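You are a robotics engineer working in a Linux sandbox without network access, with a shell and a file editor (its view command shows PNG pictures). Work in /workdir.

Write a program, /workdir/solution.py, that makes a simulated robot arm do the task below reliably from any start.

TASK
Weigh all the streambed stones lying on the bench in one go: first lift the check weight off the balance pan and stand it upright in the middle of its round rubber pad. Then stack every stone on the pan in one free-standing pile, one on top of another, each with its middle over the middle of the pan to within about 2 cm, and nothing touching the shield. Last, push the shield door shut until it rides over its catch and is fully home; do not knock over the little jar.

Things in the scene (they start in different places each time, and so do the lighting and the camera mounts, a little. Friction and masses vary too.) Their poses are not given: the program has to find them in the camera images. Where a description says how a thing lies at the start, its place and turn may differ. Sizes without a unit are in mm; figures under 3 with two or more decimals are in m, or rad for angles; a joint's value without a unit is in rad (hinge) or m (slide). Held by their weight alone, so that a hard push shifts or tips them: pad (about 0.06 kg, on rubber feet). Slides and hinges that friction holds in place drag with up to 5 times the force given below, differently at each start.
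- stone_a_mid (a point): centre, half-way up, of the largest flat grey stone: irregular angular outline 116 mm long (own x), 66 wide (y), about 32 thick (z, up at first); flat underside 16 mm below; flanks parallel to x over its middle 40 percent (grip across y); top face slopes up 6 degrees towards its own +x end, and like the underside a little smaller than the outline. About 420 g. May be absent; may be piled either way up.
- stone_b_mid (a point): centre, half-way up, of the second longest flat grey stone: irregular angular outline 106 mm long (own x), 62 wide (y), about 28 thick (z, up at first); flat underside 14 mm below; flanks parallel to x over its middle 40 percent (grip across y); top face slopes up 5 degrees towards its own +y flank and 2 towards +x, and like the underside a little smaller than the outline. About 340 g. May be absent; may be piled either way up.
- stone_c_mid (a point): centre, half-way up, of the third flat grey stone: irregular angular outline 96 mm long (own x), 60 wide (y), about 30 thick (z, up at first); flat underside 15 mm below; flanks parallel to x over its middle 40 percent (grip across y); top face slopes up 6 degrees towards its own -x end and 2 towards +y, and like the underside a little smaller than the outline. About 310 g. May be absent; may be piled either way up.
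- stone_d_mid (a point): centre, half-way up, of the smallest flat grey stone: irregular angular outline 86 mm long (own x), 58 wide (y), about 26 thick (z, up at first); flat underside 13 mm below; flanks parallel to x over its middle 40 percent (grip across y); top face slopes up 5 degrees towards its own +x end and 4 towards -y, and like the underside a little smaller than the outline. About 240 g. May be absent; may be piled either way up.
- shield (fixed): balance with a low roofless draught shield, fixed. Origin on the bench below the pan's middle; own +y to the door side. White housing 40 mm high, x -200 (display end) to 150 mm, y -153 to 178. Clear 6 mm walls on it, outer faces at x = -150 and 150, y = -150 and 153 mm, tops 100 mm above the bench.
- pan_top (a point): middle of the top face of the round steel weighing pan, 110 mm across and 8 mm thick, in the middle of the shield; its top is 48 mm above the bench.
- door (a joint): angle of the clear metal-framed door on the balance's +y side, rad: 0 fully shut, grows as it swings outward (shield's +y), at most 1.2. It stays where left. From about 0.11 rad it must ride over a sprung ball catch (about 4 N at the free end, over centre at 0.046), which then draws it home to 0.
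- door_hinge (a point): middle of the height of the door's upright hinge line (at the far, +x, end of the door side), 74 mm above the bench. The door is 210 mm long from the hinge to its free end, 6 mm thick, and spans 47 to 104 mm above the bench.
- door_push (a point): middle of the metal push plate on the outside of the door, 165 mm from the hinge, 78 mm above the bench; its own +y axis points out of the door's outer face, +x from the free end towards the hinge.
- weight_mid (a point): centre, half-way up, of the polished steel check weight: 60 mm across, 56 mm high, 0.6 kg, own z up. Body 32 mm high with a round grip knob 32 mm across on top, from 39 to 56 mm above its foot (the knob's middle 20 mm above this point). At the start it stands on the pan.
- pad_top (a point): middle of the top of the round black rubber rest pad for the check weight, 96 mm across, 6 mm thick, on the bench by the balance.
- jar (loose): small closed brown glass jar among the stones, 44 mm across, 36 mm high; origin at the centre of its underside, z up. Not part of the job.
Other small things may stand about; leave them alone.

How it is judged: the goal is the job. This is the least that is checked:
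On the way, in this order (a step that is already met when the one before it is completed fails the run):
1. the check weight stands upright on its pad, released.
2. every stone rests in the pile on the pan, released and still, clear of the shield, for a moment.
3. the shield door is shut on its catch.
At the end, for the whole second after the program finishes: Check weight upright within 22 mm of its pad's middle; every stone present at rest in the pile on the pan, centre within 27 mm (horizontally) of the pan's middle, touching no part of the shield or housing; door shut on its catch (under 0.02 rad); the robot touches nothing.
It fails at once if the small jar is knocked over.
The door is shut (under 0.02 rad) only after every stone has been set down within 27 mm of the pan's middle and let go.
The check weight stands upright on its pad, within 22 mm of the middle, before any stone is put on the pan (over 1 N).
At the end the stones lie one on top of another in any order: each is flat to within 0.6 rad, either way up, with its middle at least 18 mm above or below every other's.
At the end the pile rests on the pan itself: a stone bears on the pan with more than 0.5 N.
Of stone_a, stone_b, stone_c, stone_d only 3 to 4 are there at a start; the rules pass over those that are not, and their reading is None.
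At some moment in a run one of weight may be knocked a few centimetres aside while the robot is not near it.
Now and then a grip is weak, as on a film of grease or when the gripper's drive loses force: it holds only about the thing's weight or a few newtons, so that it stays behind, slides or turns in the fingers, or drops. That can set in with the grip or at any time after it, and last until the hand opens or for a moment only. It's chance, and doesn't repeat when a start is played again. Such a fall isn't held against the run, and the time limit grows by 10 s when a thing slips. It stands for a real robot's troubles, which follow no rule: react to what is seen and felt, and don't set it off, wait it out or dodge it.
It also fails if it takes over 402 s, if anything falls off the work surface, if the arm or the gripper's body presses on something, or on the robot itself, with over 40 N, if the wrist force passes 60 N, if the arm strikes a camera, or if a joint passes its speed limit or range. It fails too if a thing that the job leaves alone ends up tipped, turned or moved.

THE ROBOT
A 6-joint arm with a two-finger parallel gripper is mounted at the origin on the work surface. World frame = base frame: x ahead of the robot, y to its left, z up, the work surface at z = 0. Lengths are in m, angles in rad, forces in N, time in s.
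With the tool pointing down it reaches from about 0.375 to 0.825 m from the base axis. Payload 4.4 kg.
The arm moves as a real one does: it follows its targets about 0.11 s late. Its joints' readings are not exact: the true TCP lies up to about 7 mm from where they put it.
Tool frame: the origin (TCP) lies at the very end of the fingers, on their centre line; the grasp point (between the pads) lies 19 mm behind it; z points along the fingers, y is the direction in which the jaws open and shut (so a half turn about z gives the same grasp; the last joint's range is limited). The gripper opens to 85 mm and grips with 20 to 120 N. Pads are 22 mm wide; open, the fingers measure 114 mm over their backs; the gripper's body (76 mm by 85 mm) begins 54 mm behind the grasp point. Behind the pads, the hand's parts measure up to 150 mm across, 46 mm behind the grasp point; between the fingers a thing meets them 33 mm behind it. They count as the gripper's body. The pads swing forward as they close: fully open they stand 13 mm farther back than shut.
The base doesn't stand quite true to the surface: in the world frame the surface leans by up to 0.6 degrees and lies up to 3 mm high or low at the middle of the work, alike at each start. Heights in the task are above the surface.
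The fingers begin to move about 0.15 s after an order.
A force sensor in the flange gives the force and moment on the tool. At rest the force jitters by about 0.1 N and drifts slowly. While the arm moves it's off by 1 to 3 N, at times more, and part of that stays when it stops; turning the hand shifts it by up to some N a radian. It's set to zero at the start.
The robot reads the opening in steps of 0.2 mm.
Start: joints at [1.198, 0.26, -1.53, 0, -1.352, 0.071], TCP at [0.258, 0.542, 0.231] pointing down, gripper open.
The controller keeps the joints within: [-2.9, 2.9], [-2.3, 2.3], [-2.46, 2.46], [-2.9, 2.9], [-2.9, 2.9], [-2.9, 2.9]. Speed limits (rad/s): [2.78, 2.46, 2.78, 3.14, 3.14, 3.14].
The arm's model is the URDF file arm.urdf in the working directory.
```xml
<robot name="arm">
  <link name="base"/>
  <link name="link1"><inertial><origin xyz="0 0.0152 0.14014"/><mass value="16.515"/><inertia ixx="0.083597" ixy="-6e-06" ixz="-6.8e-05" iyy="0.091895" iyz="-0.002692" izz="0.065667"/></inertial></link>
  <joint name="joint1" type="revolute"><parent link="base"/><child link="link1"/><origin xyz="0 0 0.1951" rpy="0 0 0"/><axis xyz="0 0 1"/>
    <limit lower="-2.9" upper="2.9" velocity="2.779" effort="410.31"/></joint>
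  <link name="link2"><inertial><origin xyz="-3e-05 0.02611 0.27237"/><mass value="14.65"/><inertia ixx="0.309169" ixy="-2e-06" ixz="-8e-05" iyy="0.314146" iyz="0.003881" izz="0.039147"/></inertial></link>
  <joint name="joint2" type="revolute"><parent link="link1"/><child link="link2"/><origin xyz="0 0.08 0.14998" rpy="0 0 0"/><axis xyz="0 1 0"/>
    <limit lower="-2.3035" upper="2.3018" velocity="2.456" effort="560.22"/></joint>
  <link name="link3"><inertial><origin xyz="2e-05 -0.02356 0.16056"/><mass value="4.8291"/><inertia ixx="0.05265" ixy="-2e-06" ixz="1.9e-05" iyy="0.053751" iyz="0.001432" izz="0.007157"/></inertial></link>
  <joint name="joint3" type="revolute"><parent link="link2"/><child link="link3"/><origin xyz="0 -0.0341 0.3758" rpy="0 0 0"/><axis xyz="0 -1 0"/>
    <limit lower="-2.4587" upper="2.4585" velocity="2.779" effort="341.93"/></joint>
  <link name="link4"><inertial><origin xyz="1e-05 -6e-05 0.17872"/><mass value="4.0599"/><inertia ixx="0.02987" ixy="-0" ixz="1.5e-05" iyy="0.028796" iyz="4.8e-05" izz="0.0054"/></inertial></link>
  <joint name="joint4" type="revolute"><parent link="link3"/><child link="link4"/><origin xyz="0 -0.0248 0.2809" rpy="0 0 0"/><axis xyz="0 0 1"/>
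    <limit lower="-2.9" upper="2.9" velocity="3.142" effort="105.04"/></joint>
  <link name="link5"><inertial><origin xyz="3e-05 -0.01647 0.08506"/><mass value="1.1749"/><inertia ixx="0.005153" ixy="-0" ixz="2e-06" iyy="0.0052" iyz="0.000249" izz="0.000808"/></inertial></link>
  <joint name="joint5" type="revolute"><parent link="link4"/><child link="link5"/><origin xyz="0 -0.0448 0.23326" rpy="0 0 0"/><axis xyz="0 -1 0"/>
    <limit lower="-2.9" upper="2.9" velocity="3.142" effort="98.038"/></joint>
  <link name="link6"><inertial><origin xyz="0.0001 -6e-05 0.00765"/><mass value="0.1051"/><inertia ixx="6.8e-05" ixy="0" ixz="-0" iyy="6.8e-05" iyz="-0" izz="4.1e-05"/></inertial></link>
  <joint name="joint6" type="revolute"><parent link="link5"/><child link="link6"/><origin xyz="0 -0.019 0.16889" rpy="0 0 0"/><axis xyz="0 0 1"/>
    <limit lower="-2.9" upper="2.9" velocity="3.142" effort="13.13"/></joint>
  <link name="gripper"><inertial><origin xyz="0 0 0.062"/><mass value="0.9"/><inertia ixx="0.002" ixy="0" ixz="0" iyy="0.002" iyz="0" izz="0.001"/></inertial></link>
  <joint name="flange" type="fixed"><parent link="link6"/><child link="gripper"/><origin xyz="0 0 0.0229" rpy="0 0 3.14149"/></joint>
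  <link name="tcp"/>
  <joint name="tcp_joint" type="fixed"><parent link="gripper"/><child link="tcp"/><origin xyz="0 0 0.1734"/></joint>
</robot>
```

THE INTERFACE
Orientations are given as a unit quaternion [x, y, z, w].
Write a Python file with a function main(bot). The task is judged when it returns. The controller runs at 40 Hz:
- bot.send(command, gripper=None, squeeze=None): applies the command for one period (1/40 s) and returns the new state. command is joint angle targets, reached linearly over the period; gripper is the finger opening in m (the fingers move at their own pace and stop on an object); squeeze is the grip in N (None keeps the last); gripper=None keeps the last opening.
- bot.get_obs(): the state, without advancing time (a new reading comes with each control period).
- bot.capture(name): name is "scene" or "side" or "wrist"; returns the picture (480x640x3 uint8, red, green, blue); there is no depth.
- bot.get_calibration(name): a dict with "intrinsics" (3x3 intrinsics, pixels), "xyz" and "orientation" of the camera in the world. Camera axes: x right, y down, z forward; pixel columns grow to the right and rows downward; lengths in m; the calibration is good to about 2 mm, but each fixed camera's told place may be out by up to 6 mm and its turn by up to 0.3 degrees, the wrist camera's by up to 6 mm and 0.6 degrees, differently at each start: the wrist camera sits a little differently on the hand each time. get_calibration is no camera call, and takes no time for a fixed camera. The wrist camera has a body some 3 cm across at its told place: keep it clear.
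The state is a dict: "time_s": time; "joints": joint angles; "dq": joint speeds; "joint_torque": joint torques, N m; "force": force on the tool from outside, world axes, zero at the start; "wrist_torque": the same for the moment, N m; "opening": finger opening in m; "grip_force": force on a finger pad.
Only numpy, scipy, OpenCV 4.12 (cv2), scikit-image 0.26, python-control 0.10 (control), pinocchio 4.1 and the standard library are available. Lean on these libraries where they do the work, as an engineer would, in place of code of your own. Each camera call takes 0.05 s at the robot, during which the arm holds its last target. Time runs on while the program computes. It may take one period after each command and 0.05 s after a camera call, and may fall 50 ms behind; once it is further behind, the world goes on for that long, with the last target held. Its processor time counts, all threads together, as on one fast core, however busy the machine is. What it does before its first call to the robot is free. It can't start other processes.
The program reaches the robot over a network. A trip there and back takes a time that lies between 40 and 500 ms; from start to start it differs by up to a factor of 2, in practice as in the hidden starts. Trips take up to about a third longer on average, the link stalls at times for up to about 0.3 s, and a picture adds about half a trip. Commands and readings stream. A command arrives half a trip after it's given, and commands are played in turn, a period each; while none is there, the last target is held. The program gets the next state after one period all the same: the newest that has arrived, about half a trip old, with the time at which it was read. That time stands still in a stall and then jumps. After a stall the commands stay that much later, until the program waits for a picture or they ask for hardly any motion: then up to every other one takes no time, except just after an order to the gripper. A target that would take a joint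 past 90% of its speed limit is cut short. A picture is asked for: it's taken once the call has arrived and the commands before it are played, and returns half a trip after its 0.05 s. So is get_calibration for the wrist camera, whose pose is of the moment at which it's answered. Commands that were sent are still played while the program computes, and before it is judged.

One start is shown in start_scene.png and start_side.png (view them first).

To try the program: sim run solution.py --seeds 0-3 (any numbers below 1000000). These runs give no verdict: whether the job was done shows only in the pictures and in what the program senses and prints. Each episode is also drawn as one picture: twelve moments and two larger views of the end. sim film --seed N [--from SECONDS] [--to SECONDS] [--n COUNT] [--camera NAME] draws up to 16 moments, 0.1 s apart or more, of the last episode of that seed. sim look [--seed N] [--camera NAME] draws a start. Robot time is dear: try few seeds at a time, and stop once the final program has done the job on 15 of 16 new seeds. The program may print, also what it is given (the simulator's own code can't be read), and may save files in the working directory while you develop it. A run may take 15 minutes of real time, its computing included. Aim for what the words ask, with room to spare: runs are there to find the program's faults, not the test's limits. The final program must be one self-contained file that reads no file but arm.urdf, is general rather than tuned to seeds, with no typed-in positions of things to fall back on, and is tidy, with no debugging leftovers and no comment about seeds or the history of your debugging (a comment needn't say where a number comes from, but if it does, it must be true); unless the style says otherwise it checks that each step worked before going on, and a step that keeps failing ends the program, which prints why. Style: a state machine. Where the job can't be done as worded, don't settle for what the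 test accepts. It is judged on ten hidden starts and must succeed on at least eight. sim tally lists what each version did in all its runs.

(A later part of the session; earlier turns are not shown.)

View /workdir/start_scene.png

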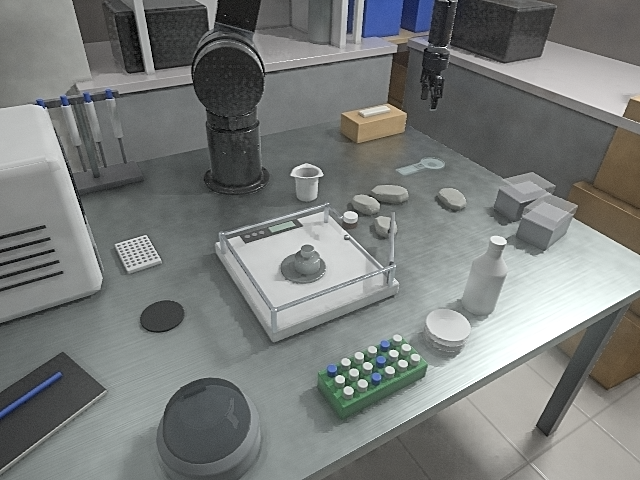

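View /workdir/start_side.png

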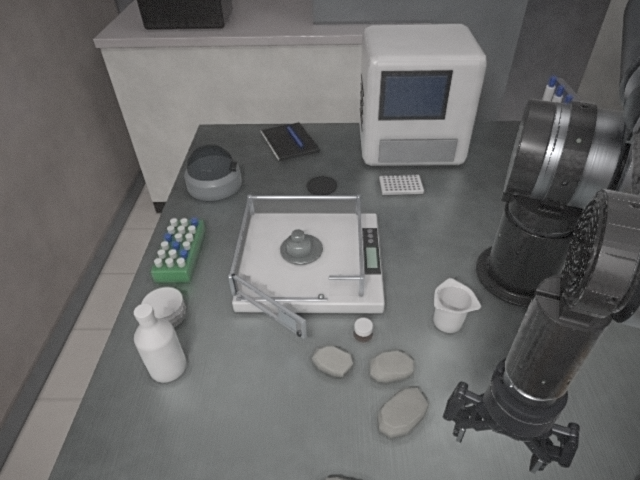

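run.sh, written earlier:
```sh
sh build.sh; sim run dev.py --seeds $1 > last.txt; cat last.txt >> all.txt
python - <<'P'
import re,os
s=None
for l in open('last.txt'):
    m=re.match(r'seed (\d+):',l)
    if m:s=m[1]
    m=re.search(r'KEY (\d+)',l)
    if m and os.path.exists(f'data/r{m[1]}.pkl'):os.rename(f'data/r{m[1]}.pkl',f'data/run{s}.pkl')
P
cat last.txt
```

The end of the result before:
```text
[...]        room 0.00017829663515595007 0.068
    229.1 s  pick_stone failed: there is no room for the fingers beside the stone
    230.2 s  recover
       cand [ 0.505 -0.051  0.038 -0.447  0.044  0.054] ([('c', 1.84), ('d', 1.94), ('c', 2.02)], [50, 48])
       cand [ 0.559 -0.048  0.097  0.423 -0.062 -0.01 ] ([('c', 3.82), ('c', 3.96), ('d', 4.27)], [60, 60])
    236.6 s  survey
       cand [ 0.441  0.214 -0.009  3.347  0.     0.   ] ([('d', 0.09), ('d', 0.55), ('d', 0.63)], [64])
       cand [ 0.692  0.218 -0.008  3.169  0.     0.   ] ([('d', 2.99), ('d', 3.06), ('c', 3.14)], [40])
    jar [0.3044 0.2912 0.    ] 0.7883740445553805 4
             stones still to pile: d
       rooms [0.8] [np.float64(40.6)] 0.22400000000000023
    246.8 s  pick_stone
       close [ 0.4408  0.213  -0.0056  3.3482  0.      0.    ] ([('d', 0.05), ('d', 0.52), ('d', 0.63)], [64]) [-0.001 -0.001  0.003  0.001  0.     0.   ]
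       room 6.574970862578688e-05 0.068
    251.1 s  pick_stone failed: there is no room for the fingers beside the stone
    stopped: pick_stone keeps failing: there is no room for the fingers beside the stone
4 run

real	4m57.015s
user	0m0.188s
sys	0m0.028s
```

```bash
cd /workdir && wc -l src/*.py && cat src/a_base.py src/b_arm.py
```

```bash
cd /workdir && cat src/c_coarse.py src/d_fine.py
```

```bash
cd /workdir && cat src/e_stones.py; cat u.py devtail.py run.sh ed.py
```

```bash
cd /workdir && head -c 29000 src/f_job.py
```

```bash
cd /workdir && tail -c +29001 src/f_job.py; cat last.txt
```

```text
  196 src/a_base.py
  232 src/b_arm.py
   74 src/c_coarse.py
  161 src/d_fine.py
  189 src/e_stones.py
  548 src/f_job.py
 1400 total
from collections import Counter, deque

import cv2
import numpy as np
import pinocchio as pin
from scipy.interpolate import CubicSpline
from scipy.ndimage import maximum_filter1d
from scipy.optimize import least_squares, minimize
from scipy.spatial.transform import Rotation

cv2.setNumThreads(1)

DT = 1 / 40
MM = 1e-3
UP = np.array([0.0, 0.0, 1.0])


class StepFailed(Exception):
    """A step did not have the effect it should have had."""


# ---------------------------------------------------------------- geometry

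def wrap(angle):
    return (angle + np.pi) % (2 * np.pi) - np.pi


def heading(angle):
    return np.array([np.cos(angle), np.sin(angle), 0.0])


def bearing(vector):
    return np.arctan2(vector[1], vector[0])


def gap(a, b):
    """Level distance between two points or poses."""
    return np.hypot(a[0] - b[0], a[1] - b[1])


def rot_z(angle):
    c, s = np.cos(angle), np.sin(angle)
    return np.array([[c, -s, 0], [s, c, 0], [0, 0, 1.0]])


def rot_tilt(tilt):
    """Rotation given by the x and y parts of a rotation vector."""
    return pin.exp3(np.array([tilt[0], tilt[1], 0.0]))


def tilt_of(normal):
    """The tilt that turns the vertical into this direction."""
    axis = np.cross(UP, normal)
    size = np.linalg.norm(axis)
    return axis[:2] * np.arctan2(size, normal[2]) / max(size, 1e-12)


def transform(rotation, position):
    matrix = np.eye(4)
    matrix[:3, :3], matrix[:3, 3] = rotation, position
    return matrix


def pose(position, yaw, tilt=(0.0, 0.0)):
    """A pose is the vector (x, y, z, yaw, tilt about x, tilt about y)."""
    return np.r_[position, yaw, tilt].astype(float)


def turn_of(p):
    return rot_tilt(p[4:]) @ rot_z(p[3])


def place(p, points):
    """Carry points from a thing's own frame into the world."""
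    return np.asarray(points) @ turn_of(p).T + p[:3]


def own_frame(p, points):
    return (np.asarray(points) - p[:3]) @ turn_of(p)


def at_height(p, z):
    return np.r_[p[:2], z, p[3:]]


def ring(radius, z, count=48):
    angles = np.arange(count) * 2 * np.pi / count
    return np.c_[radius * np.cos(angles), radius * np.sin(angles), np.full(count, z)]


def grid(xs, ys):
    return np.stack(np.meshgrid(xs, ys), -1)


def level_grid(reach, step):
    """A list of level shifts that covers a square."""
    return np.pad(grid(*[np.arange(-reach, reach + step / 2, step)] * 2).reshape(-1, 2), ((0, 0), (0, 1)))


def climb(score, start):
    """The peak of a score near a start, for parameters that matter in steps of about 1."""
    simplex = start + np.vstack([np.zeros(len(start)), 0.7 * np.eye(len(start))])
    fit = minimize(lambda x: -score(x), start, method="Nelder-Mead",
                   options={"initial_simplex": simplex, "xatol": 0.05, "fatol": 1e-3})
    return fit.x, -fit.fun


# ---------------------------------------------------------------- pictures

class Shot:
    """A picture and the camera that took it."""

    def __init__(self, image, intrinsics, camera, joints=None):
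        self.image, self.camera, self.joints = image, camera, joints
        self.focal, self.centre = intrinsics[0, 0], intrinsics[:2, 2]
        self.rows = image.shape[0] if joints is None else 290  # the open fingers reach up to this row
        grey = cv2.cvtColor(image, cv2.COLOR_RGB2GRAY).astype(np.float32)
        self.light = np.log(cv2.GaussianBlur(grey, (0, 0), 0.8) + 8)
        self.slope = np.dstack([cv2.Scharr(self.light, -1, 1, 0), cv2.Scharr(self.light, -1, 0, 1)]) / 32
        colour = np.log(cv2.GaussianBlur(image.astype(np.float32), (0, 0), 1.2) + 2)
        red, green, blue = cv2.split(colour)
        self.tint = np.dstack([(red - blue) / 2 ** 0.5, (red + blue - 2 * green) / 6 ** 0.5])
        gx, gy = cv2.split(self.slope)
        # Edge direction as a doubled angle, so that light-to-dark counts like dark-to-light.
        lines = np.dstack([gx * gx - gy * gy, 2 * gx * gy]) / (gx * gx + gy * gy + 0.015 ** 2)[..., None]
        self.lines = cv2.GaussianBlur(lines, (0, 0), 0.7)

    def project(self, points):
        local = (points - self.camera[:3, 3]) @ self.camera[:3, :3]
        return local[..., :2] / np.maximum(local[..., 2:], 0.01) * self.focal + self.centre

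    def onto_plane(self, pixels, z):
        flat = (np.asarray(pixels, float) - self.centre) / self.focal
        rays = np.concatenate([flat, np.ones_like(flat[..., :1])], -1) @ self.camera[:3, :3].T
        return self.camera[:3, 3] + rays * (z - self.camera[2, 3]) / rays[..., 2:]

    def shows(self, pixels, margin=3):
        limit = np.array([self.image.shape[1], self.rows]) - 1 - margin
        between_fingers = (np.abs(pixels[..., 0] - 378) < 92 - margin) & (np.abs(pixels[..., 1] - 330) < 70 - margin)
        return np.all((pixels >= margin) & (pixels <= limit), -1) | between_fingers

    def sample(self, layer, pixels):
        table = pixels.reshape(-1, pixels.shape[-2], 2).astype(np.float32)
        values = cv2.remap(layer, table, None, cv2.INTER_LINEAR, borderMode=cv2.BORDER_REPLICATE)
        return values.reshape(pixels.shape[:-1] + layer.shape[2:])

    def plan(self, layer, xy, z):
        """A layer of the picture resampled at points of a level plane."""
        return self.sample(layer, self.project(np.concatenate([xy, np.full_like(xy[..., :1], z)], -1)))


def edge_support(shots, points, tangents):
    """How well the pictures show edges through these points (last axis but one), from -1 to 1."""
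    total = seen = 0
    for shot in shots:
        pixels = shot.project(points)
        along = shot.project(points + MM * tangents) - pixels
        tx, ty = along[..., 0], along[..., 1]
        lines, visible = shot.sample(shot.lines, pixels), shot.shows(pixels)
        match = (lines[..., 0] * (ty * ty - tx * tx) - lines[..., 1] * 2 * tx * ty) / (tx * tx + ty * ty)
        total, seen = total + (match * visible).sum(-1), seen + visible.sum(-1)
    return total / np.maximum(seen, 0.5 * points.shape[-2])


def circle_edges(*circles, count=40):
    """Points and tangents of level circles, each given as (radius, height)."""
    points = np.vstack([ring(radius, z, count) for radius, z in circles])
    return points, np.tile(np.cross(UP, ring(1, 0, count)), (len(circles), 1))


def line_edges(*lines, count=24):
    """Points and tangents of straight edges, each given as (start, end)."""
    points = np.vstack([np.linspace(a, b, count) for a, b in lines])
    tangents = np.repeat([np.subtract(b, a) for a, b in lines], count, 0)
    return points, tangents / np.linalg.norm(tangents, axis=1, keepdims=True)


def find_circle(shot, near, radius, reach):
    """Centre of a level circle of about this radius near a point, and the support of its edge."""
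    points, tangents = circle_edges((1.0, 0.0), count=72)
    shifts = level_grid(reach, 1.5 * MM)
    sizes = radius + np.array([-1.5, 0, 1.5]) * MM
    support = np.array([edge_support([shot], near + shifts[:, None] + size * points, tangents) for size in sizes])
    size, shift = np.unravel_index(support.argmax(), support.shape)
    centre, radius, outward = near + shifts[shift], sizes[size], points
    for _ in range(2):  # the rim itself is the sharpest brightening outwards; even in glare it has a dark line
        radii = radius + np.arange(-3, 3, 0.15) * MM
        pixels = shot.project(centre + outward[:, None] * radii[:, None])
        rise = np.gradient(shot.sample(shot.light, pixels), axis=1) * shot.shows(pixels)
        rim = (centre + outward * radii[rise.argmax(1), None])[rise.max(1) > 0.003, :2]
        if len(rim) < 20:
            return centre, 0.0
        fit = least_squares(lambda c: np.linalg.norm(rim - c[:2], axis=1) - c[2], np.r_[centre[:2], radius],
                            loss="cauchy", f_scale=0.4 * MM, x_scale=MM)
        centre, radius = np.r_[fit.x[:2], centre[2]], fit.x[2]
    return centre, support.max()
# ---------------------------------------------------------------- the arm

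MODEL = pin.buildModelFromUrdf("arm.urdf")
DATA = MODEL.createData()
TCP = MODEL.getFrameId("tcp")
POINT_DOWN = np.diag([1.0, -1.0, -1.0])
JOINT_RANGE = np.array([2.9, 2.3, 2.46, 2.9, 2.9, 2.9]) - 0.04
OPEN = 85 * MM


def forward(joints):
    pin.framesForwardKinematics(MODEL, DATA, joints)
    return DATA.oMf[TCP].homogeneous.copy()


def inverse(p, joints):
    """The joints near these that put the hand at a pose."""
    wanted = turn_of(p) @ POINT_DOWN
    for _ in range(25):
        tool = forward(joints)
        error = np.r_[p[:3] - tool[:3, 3], pin.log3(wanted @ tool[:3, :3].T)]
        if np.abs(error).max() < 1e-6:
            if np.all(np.abs(joints) < JOINT_RANGE):
                return joints
            break
        jacobian = pin.computeFrameJacobian(MODEL, DATA, joints, TCP, pin.LOCAL_WORLD_ALIGNED)
        joints = joints + np.linalg.solve(jacobian, error)
    raise StepFailed(f"the hand cannot reach {np.round(p, 3)}")


def tip_setback(opening):
    """How far behind the TCP the fingertips stand at this opening."""
    return 13 * MM * (opening / OPEN) ** 2.7


class Dropped(StepFailed):
    """The fingers have closed on nothing while they should hold a thing."""


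class Arm:
    """Straight moves of the hand, moves that stop at a touch, the gripper and the cameras."""

    def __init__(self, bot):
        self.bot = bot
        self.state = bot.get_obs()
        self.joints = np.array(self.state["joints"])
        tool = forward(self.joints)
        self.pose = pose(tool[:3, 3], bearing(tool[:, 0]))
        self.forces = deque([self.state["force"]], maxlen=12)
        self.held_width = self.lost_at = None
        self.intrinsics, camera = self.calibration("wrist")
        self.mount = np.linalg.inv(tool) @ camera

    @property
    def time(self):
        return self.state["time_s"]

    @property
    def position(self):
        return forward(np.array(self.state["joints"]))[:3, 3]

    @property
    def force(self):
        return np.median(self.forces, 0)

    def tick(self, **gripper):
        """Run one control period; tell whether it brought a new reading."""
        before = self.time
        self.state = self.bot.send(self.joints, **gripper)
        if self.time > before:
            self.forces.append(self.state["force"])
        if self.held_width and self.lost_at is None and self.state["opening"] < self.held_width - 8 * MM:
            self.lost_at = self.position
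        return self.time > before

    def wait(self, seconds):
        for _ in range(round(seconds / DT)):
            self.tick()

    def aim(self, target):
        self.joints, self.pose = inverse(target, self.joints), target

    def check_grip(self):
        if self.lost_at is not None:
            raise Dropped("the load left the fingers")

    def move(self, target, speed=0.22, max_push=35.0):
        """Go in a straight line, smoothly; the whole path is solved before the arm starts."""
        way = target - self.pose
        shares = np.linspace(0, 1, 3 + int(np.linalg.norm(way * [1, 1, 1, 0.1, 0.3, 0.3]) / 0.006))
        path = [self.joints]
        for share in shares[1:]:
            path.append(inverse(self.pose + share * way, path[-1]))
        path = CubicSpline(shares, path)
        joint_time = np.max(np.abs(path(shares, 1)) / [0.7, 0.5, 0.6, 0.9, 0.9, 1.15])
        steps = int(max(np.linalg.norm(way[:3]) / speed + 0.35, joint_time, 0.5) / DT)
        resting = self.force
        for t in np.arange(1, steps + 1) / steps:
            self.joints = path(t ** 3 * (10 - 15 * t + 6 * t * t))
            self.tick()
            if self.lost_at is not None and way[2] < 0:
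                self.recoil()
                self.check_grip()
            if np.linalg.norm(self.state["force"] - resting) > max_push:
                self.recoil()
                raise StepFailed("the hand ran into something")
        self.pose = target

    def recoil(self):
        """Give up the target and go back to where the arm was last read."""
        back = np.array(self.state["joints"])
        for self.joints in np.linspace(self.joints, back, 2 + int(np.abs(back - self.joints).max() / 0.02))[1:]:
            self.tick()
        tool = forward(back)
        tilt = tilt_of(-tool[:3, 2])
        yaw = self.pose[3] + wrap(bearing(rot_tilt(tilt).T @ tool[:3, 0]) - self.pose[3])
        self.pose = pose(tool[:3, 3], yaw, tilt)

    def settle(self, tolerance=2.5 * MM):
        """Wait until the readings show the arm at rest at its target."""
        recent = deque(maxlen=6)
        for _ in range(100):
            if self.tick():
                recent.append(np.array(self.state["joints"]))
                if (len(recent) == recent.maxlen and np.ptp(recent, axis=0).max() < 0.0008
                        and np.abs(recent[-1] - self.joints).max() < 0.01
                        and np.linalg.norm(self.position - self.pose[:3]) < tolerance):
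                    return

    def creep(self, target, speed, touched):
        """Move slowly until touched(change of force) holds; return the hand's position then, or None."""
        start, resting = self.pose, self.force
        length = np.linalg.norm(target[:3] - start[:3])
        along = (target[:3] - start[:3]) / length
        done, stale = 0.0, 0
        for _ in range(int((1.6 * length / speed + 4) / DT)):
            stale = 0 if self.tick() else stale + 1
            self.check_grip()
            if touched(self.state["force"] - resting):
                contact = self.position
                self.aim(np.r_[contact - 0.2 * MM * along, self.pose[3:]])
                return contact
            reached = (self.position - start[:3]) @ along
            if reached > length - 0.5 * MM and done >= length:
                break
            # The arm is stiff and the link slow: never let the target run far ahead of the readings.
            if stale < 2 and done - reached < 0.7 * MM + 0.4 * speed:
                done = min(done + speed * DT, length)
                self.aim(start + (target - start) * done / length)
        return None

    def feel_down(self, z, above, below):
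        """Lower the hand until it bears on something expected at TCP height z; return that height or None.

        A load may have slid down in the fingers, so with one the slow part begins higher up.
        """
        start = z + (38 * MM if self.held_width else above + 12 * MM)
        if self.pose[2] > start + 5 * MM:
            self.move(at_height(self.pose, start), speed=0.1, max_push=10)
        self.settle(3 * MM)
        for stop, speed in ((z + above, 11 * MM), (z + 5 * MM, 5 * MM), (z - below, 2.5 * MM)):
            if self.pose[2] > stop + MM:
                contact = self.creep(at_height(self.pose, stop), speed, lambda push: push[2] > 3.0)
                if contact is not None:
                    return contact[2]
        return None

    def back_off(self, direction):
        """Leave a contact, briskly and far enough to break the joints' stiction, which keeps the force up."""
        start = self.pose
        for distance in (4, 8, 12, 15, 18, 20, 21.5, 22):
            self.aim(start + np.r_[distance * MM * direction, 0, 0, 0])
            self.tick()
        self.settle(6 * MM)

    def fingers(self, opening, squeeze=None):
        """Order an opening, wait until the fingers have stopped, and return where they did."""
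        self.held_width = self.lost_at = None
        self.tick(gripper=opening, squeeze=squeeze)
        start, recent = self.state["opening"], deque(maxlen=8)
        for count in range(120):
            if self.tick():
                recent.append(self.state["opening"])
                stopped = len(recent) == recent.maxlen and np.ptp(recent) < 0.5 * MM
                if abs(recent[-1] - opening) < MM or (stopped and (abs(recent[-1] - start) > 2 * MM or count > 50)):
                    break
        return self.state["opening"]

    def grip(self, width, squeeze):
        self.fingers(width + 5 * MM, squeeze)
        found = self.fingers(0.0)
        if abs(found - width) > 6 * MM:
            raise StepFailed(f"the fingers stopped at {found / MM:.0f} mm, not at {width / MM:.0f} mm")
        self.held_width = found

    def yaw_for(self, point, *yaws):
        """Of these hand yaws, give or take whole turns, the nearest that the last joint allows at a point."""
        middle = bearing(point) - 0.05
        allowed = [middle + wrap(yaw - middle) for yaw in yaws if abs(wrap(yaw - middle)) < 2.65]
        return min(allowed, key=lambda yaw: abs(yaw - self.pose[3])) if allowed else None

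    def travel(self, target, height):
        """Rise to a safe height, cross over, and come down to the target."""
        if self.pose[2] < height - 5 * MM:
            self.move(at_height(self.pose, height), speed=0.15)
        self.check_grip()
        self.move(at_height(target, max(height, target[2])))
        self.check_grip()
        if target[2] < height:
            self.move(target, speed=0.15, max_push=12)

    def calibration(self, name):
        told = self.bot.get_calibration(name)
        return np.array(told["intrinsics"]), transform(Rotation.from_quat(told["orientation"]).as_matrix(), told["xyz"])

    def fixed_shot(self, name):
        return Shot(self.bot.capture(name), *self.calibration(name))

    def look_at(self, point, yaw, distance, height, overhead=False):
        """Take a wrist picture of a point: with the hand right over it, or else with the camera nearly so."""
        ray = np.array([0, -0.18, 1]) / np.hypot(0.18, 1)
        offset = rot_z(yaw) @ POINT_DOWN @ (self.mount[:3, 3] + self.mount[:3, :3] @ ray * distance)
        if overhead:
            offset[:2] = 0
        self.tick(gripper=OPEN)
        target = pose(point[:3] - offset, yaw)
        self.travel(target, height if gap(target, self.pose) > 0.12 else min(height, target[2]))
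        self.settle(4 * MM)
        image = self.bot.capture("wrist")
        self.tick()
        joints = np.array(self.state["joints"])
        return Shot(image, self.intrinsics, forward(joints) @ self.mount, joints)
```

```text
PAD_RADIUS, PAD_TOP = 48 * MM, 6 * MM
PAN_RADIUS, PAN_TOP = 55 * MM, 48 * MM
HOUSING, HOUSING_TOP = (-200 * MM, 150 * MM, -153 * MM, 178 * MM), 40 * MM
PANEL = (-196 * MM, -160 * MM, -85 * MM, 85 * MM)
DISPLAY = (-190 * MM, -166 * MM, 0 * MM, 70 * MM)
REACH = (0.33, 0.85)

def in_box(points, box, margin=0.0):
    x, y = points[..., 0], points[..., 1]
    return (x > box[0] - margin) & (x < box[1] + margin) & (y > box[2] - margin) & (y < box[3] + margin)


def within_reach(points):
    radius = np.linalg.norm(points[..., :2], axis=-1)
    return (radius > REACH[0]) & (radius < REACH[1])


def spot_balance(shots):
    """Rough pose of the balance: match its display, black panel, white top and pan, as seen from above."""
    step, half = 5 * MM, 42
    world = grid(np.arange(0.0, 1.0, step), np.arange(-0.8, 0.8, step))
    offsets = grid(*[np.arange(-half, half + 1) * step] * 2)
    maps = []
    for shot in shots:
        light, green = shot.plan(shot.light, world, HOUSING_TOP), -shot.plan(shot.tint, world, HOUSING_TOP)[..., 1]
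        rough = np.minimum(np.abs(light - cv2.blur(light, (7, 7))), 0.15)
        maps.append((light, np.where(green < 0.3, green, 0), rough))
    best = (-np.inf, None);allsc=[]
    for yaw in np.arange(-np.pi / 2, np.pi / 2, 0.06):
        own = offsets @ rot_z(yaw)[:2, :2]
        radius = np.linalg.norm(own, axis=-1)
        display, panel, pan = in_box(own, DISPLAY), in_box(own, PANEL), radius < PAN_RADIUS
        white = in_box(own, PANEL, 0.03) & in_box(own, HOUSING) & ~panel
        around_pan = (radius > 0.075) & (radius < 0.105)
        # Layer, where it should be high, where low, and the difference that earns the full score.
        contrasts = ((0, white, panel & ~display, 0.6), (1, display, white, 0.08),
                     (0, around_pan, pan, 0.5), (2, np.abs(radius - PAN_RADIUS) < 0.01, around_pan, 0.08))
        score = np.where(within_reach(world), 0.0, -np.inf)
        for layer, more, less, full in contrasts:
            kernel = (more / more.sum() - less / less.sum()).astype(np.float32)
            for layers in maps:
                score += np.clip(cv2.filter2D(layers[layer], -1, kernel) / full, -0.3, 1)
        index = np.unravel_index(score.argmax(), score.shape)
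        allsc.append(score)
        if score[index] > best[0]:
            best = (score[index], pose(np.r_[world[index], 0], yaw))
    print('balance', best, np.max(allsc,0)[np.linalg.norm(world-best[1][:2],axis=-1)>.05].max())
    if best[0] < 3.5:
        raise StepFailed("the balance is not to be seen")
    return best[1]


def spot_pad(shot, balance):
    """Rough place of the pad: a disc of its size that is darker than the bench all round."""
    step, half = 3 * MM, 21
    world = grid(np.arange(0.1, 0.95, step), np.arange(-0.85, 0.85, step))
    light = shot.plan(shot.light, world, PAD_TOP)
    offsets = grid(*[np.arange(-half, half + 1) * step] * 2)
    radius, angle = np.linalg.norm(offsets, axis=-1), np.arctan2(offsets[..., 1], offsets[..., 0])
    contrasts = []
    for middle in np.arange(10) * np.pi / 5:
        sector = np.abs(wrap(angle - middle)) < np.pi / 10
        outside = sector & (np.abs(radius - PAD_RADIUS - 8 * MM) < 5 * MM)
        inside = sector & (np.abs(radius - PAD_RADIUS + 8 * MM) < 5 * MM)
        contrasts.append(cv2.filter2D(light, -1, (outside / outside.sum() - inside / inside.sum()).astype(np.float32)))
    score = np.sort(contrasts, 0)[:3].mean(0)
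    on_balance = in_box((world - balance[:2]) @ rot_z(balance[3])[:2, :2], HOUSING, 0.02)
    score[~within_reach(world) | on_balance] = -1
    index = np.unravel_index(score.argmax(), score.shape)
    s2=score.copy();s2[np.linalg.norm(world-world[index],axis=-1)<.05]=-1
    print('pad', score[index], s2.max())
    if score[index] < 0.2:
        raise StepFailed("the pad is not to be seen")
    return np.r_[world[index], 0]
def calibrate_mount(shots, mount, balance):
    """The camera's true seat on the hand, and the pan's middle, from views with the hand turned."""
    middle = place(balance, [0, 0, PAN_TOP])
    sightings = []
    for shot in shots:
        centre, support = find_circle(shot, middle, PAN_RADIUS, 30 * MM)
        print('   pan', round(support, 2), end='')
        if support > 0.3:
            sightings.append((shot, shot.project(centre)))
    spread = np.r_[[4 * MM] * 3, [0.006] * 3, 0.02, 0.02]

    def seat(x):
        change = x * spread
        return mount @ transform(pin.exp3(change[3:6]), change[:3])

    def misfit(x):
        for shot in shots:
            shot.camera = forward(shot.joints) @ seat(x)
        centre = middle + np.r_[(x * spread)[6:], 0]
        return np.concatenate([(shot.project(centre) - seen) / 0.8 for shot, seen in sightings] + [x])

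    while len(sightings) >= len(shots) - 1:
        x = least_squares(misfit, np.zeros(len(spread)), loss="soft_l1").x
        errors = np.linalg.norm(misfit(x)[:-len(x)].reshape(-1, 2), axis=1)
        print('calib',x*spread*1e3,errors)
        if errors.max() < 3.5:
            return seat(x), balance[:2] + (x * spread)[6:]
        del sightings[errors.argmax()]
    raise StepFailed("the wrist pictures do not agree on where the pan is")


WALL_TOP = 104 * MM
WALL_CORNERS = np.array([(-70, 150), (-147, 150), (-147, -147), (147, -147), (147, 150)]) * MM
HINGE, DOOR_LENGTH, RAIL_WIDTH = np.array([141 * MM, 150 * MM, 0]), 210 * MM, 8 * MM
WEIGHT_RADIUS, WEIGHT_SHOULDER, KNOB_RADIUS, KNOB_TOP = 30 * MM, 32 * MM, 16 * MM, 56 * MM
JAR_RADIUS, JAR_TOP = 22 * MM, 36 * MM


def rail(start, end):
    """The two long edges of a top rail."""
    start, end = np.r_[start[:2], WALL_TOP], np.r_[end[:2], WALL_TOP]
    side = np.cross(UP, end - start) / gap(start, end) * RAIL_WIDTH / 2
    return [(start + side, end + side), (start - side, end - side)]


def refit_balance(shots, balance):
    """Align the top rails, the pan and the ends of the display panel with wide wrist pictures."""
    lines = [edge for a, b in zip(WALL_CORNERS, WALL_CORNERS[1:]) for edge in rail(a, b)]
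    lines += [((PANEL[0], y, HOUSING_TOP), (PANEL[1], y, HOUSING_TOP)) for y in PANEL[2:]]
    points, tangents = (np.vstack(pair) for pair in zip(line_edges(*lines), circle_edges((PAN_RADIUS, PAN_TOP), count=96)))

    def moved(x):
        return balance + np.r_[x * [MM, MM, 3 * MM, 0.006], 0, 0]

    def support(x):
        return edge_support(shots, place(moved(x), points), tangents @ turn_of(moved(x)).T)

    start = max((np.array([0, 0, z, yaw]) for z in np.arange(-4.0, 4.5) for yaw in np.arange(-22.0, 22.5)), key=support)
    x, best = climb(support, start)
    print('refit', x, best)
    if best < 0.25:
        raise StepFailed("the shield's rails are not where the pan says they are")
    return moved(x)


def door_frame(balance, angle):
    """Pose with its origin under the hinge, -x along the door and +y out of its outer face."""
    return pose(place(balance, HINGE), balance[3] - angle)


def read_door(views):
    """The door's angle, from the edges of its top rail; views are pairs of a shot and the balance's pose in it."""
    points, tangents = line_edges(*rail((-0.035, 0), (-DOOR_LENGTH + 0.005, 0)), count=80)
    angles = np.arange(-0.03, 1.25, 0.002)
    support = 0
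    for shot, balance in views:
        frames = [door_frame(balance, angle) for angle in angles]
        edges = np.array([place(frame, points) for frame in frames])
        aligned = edge_support([shot], edges, np.array([tangents @ turn_of(frame).T for frame in frames]))
        # A true edge also keeps its sign along each stretch of rail, which an edge that crosses it does not.
        pixels = shot.project(edges)
        along = pixels[:, :1] - pixels[:, 79:80]
        slope = shot.sample(shot.slope, pixels)
        across = np.sum(slope * along[..., ::-1] * [1, -1], -1) / np.linalg.norm(along, axis=-1)
        across *= shot.shows(pixels) / np.hypot(np.linalg.norm(slope, axis=-1), 0.02)
        steady = maximum_filter1d(np.abs(across.reshape(len(angles), 2, 4, -1).mean(-1)), 3, axis=0)
        support = support + (aligned + np.sqrt(steady.mean(1)).mean(1) ** 2) / (2 * len(views))
    k=support.argmax();print('door',angles[k],support[k],support[np.abs(angles-angles[k])>.06].max())
    if support.max() < 0.3:
        raise StepFailed("the door is not to be seen")
    return angles[support.argmax()]


def weight_resting_at(xy, balance, pad):
    """Foot and axis of the weight if it stands at xy: level, or leaning on the rim of the pan or the pad."""
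    flat = np.concatenate([xy, np.zeros_like(xy[..., :1])], -1)
    z = np.where(in_box(own_frame(balance, flat), HOUSING), HOUSING_TOP, 0.0)
    axis = np.zeros_like(flat) + UP
    for centre, radius, step in ((balance, PAN_RADIUS, PAN_TOP - HOUSING_TOP), (pad, PAD_RADIUS, PAD_TOP)):
        away = xy - centre[:2]
        distance = np.linalg.norm(away, axis=-1) + 1e-9
        over = distance - radius
        lean = np.where((over > 0) & (over < WEIGHT_RADIUS), step / (WEIGHT_RADIUS + np.abs(over)), 0)
        z = z + np.where(over <= 0, step, lean * WEIGHT_RADIUS)
        axis[..., :2] += away * (lean / distance)[..., None]
    return flat + z[..., None] * UP, axis / np.linalg.norm(axis, axis=-1, keepdims=True)


def find_weight(shots, near, radius, balance, pad):
    """Foot (height above the bench) and axis of the upright weight, from its two top circles; None if not there."""
    points, tangents = circle_edges((KNOB_RADIUS - 0.5 * MM, KNOB_TOP), (WEIGHT_RADIUS, WEIGHT_SHOULDER), count=36)

    def best_of(xy):
        foot, axis = (a[:, None] for a in weight_resting_at(xy, balance, pad))
        level = points * [1, 1, 0]
        model = foot + level - np.sum(level * axis, -1, keepdims=True) * UP + axis * points[:, 2:]
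        support = edge_support(shots, model + balance[2] * UP, tangents)
        order = np.argsort(-support)
        return xy[order], support[order]

    coarse, s0 = best_of(near[:2] + level_grid(radius, 1.5 * MM)[:, :2])
    fine, support = best_of((coarse[:12, None] + level_grid(MM, 0.5 * MM)[:, :2]).reshape(-1, 2))
    print('weight',fine[0],support[0],s0[np.linalg.norm(coarse-fine[0],axis=1)>.008].max())
    return weight_resting_at(fine[0], balance, pad) if support[0] > 0.2 else None


def find_pad(shot, near, level):
    """The pad's place, within 12 cm of a point, also with the weight standing on it; None if not there."""
    places = np.r_[near[:2], level + PAD_TOP] + level_grid(0.12, 3 * MM)
    inner, outer = (shot.project(places[:, None] + ring(PAD_RADIUS + step * MM, 0, 24)) for step in (-4, 4))
    rise = np.clip(shot.sample(shot.light, outer) - shot.sample(shot.light, inner), -0.3, 0.3) * shot.shows(outer)
    centre, support = find_circle(shot, places[rise.mean(1).argmax()], PAD_RADIUS, 4.5 * MM)
    print('   pad', centre, support, rise.mean(1).max())
    return np.r_[centre[:2], 0] if support > 0.3 and rise.mean(1).max() > 0.1 else None


def pale_things(shot, pad, balance):
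    """Points where pale things meet the bench around the pad. Their height is unknown, so they count as tall."""
    radii = np.arange(65, 190, 2) * MM
    points = pad + ring(1, 0, 120)[:, None] * radii[:, None]
    light = shot.sample(shot.light, shot.project(points))
    foot = points[:, 2:-3][light[:, 5:] - light[:, :-5] > 0.4]
    return foot[~in_box(own_frame(balance, foot), HOUSING, 0.02)] + UP


def find_jar(shots, level):
    """The jar's place: the circle of its lid beside the brown of its glass."""
    sightings = []
    for shot in shots:
        brown = (shot.tint[:shot.rows, :, 0] - np.median(shot.tint[:shot.rows:4, ::4, 0]) > 0.11) & (shot.light[:shot.rows] > 3.2)
        count, _, boxes, middles = cv2.connectedComponentsWithStats(brown.astype(np.uint8))
        sightings += [shot.onto_plane(middles[i], level + JAR_TOP / 3) for i in range(1, count) if 30 < boxes[i, 4] < 1200]
    points, tangents = circle_edges((JAR_RADIUS - 2 * MM, JAR_TOP + level))
    best, jar = 0.25, None
    for seen in sightings:
        places = np.r_[seen[:2], 0] + level_grid(30 * MM, 1.5 * MM)
        support = edge_support([s for s in shots if s.shows(s.project(seen), 25)] or shots, places[:, None] + points, tangents)
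        if support.max() > best:
            best, jar = support.max(), places[support.argmax()]
    print('jar',jar,best,len(sightings))
    return jar
```

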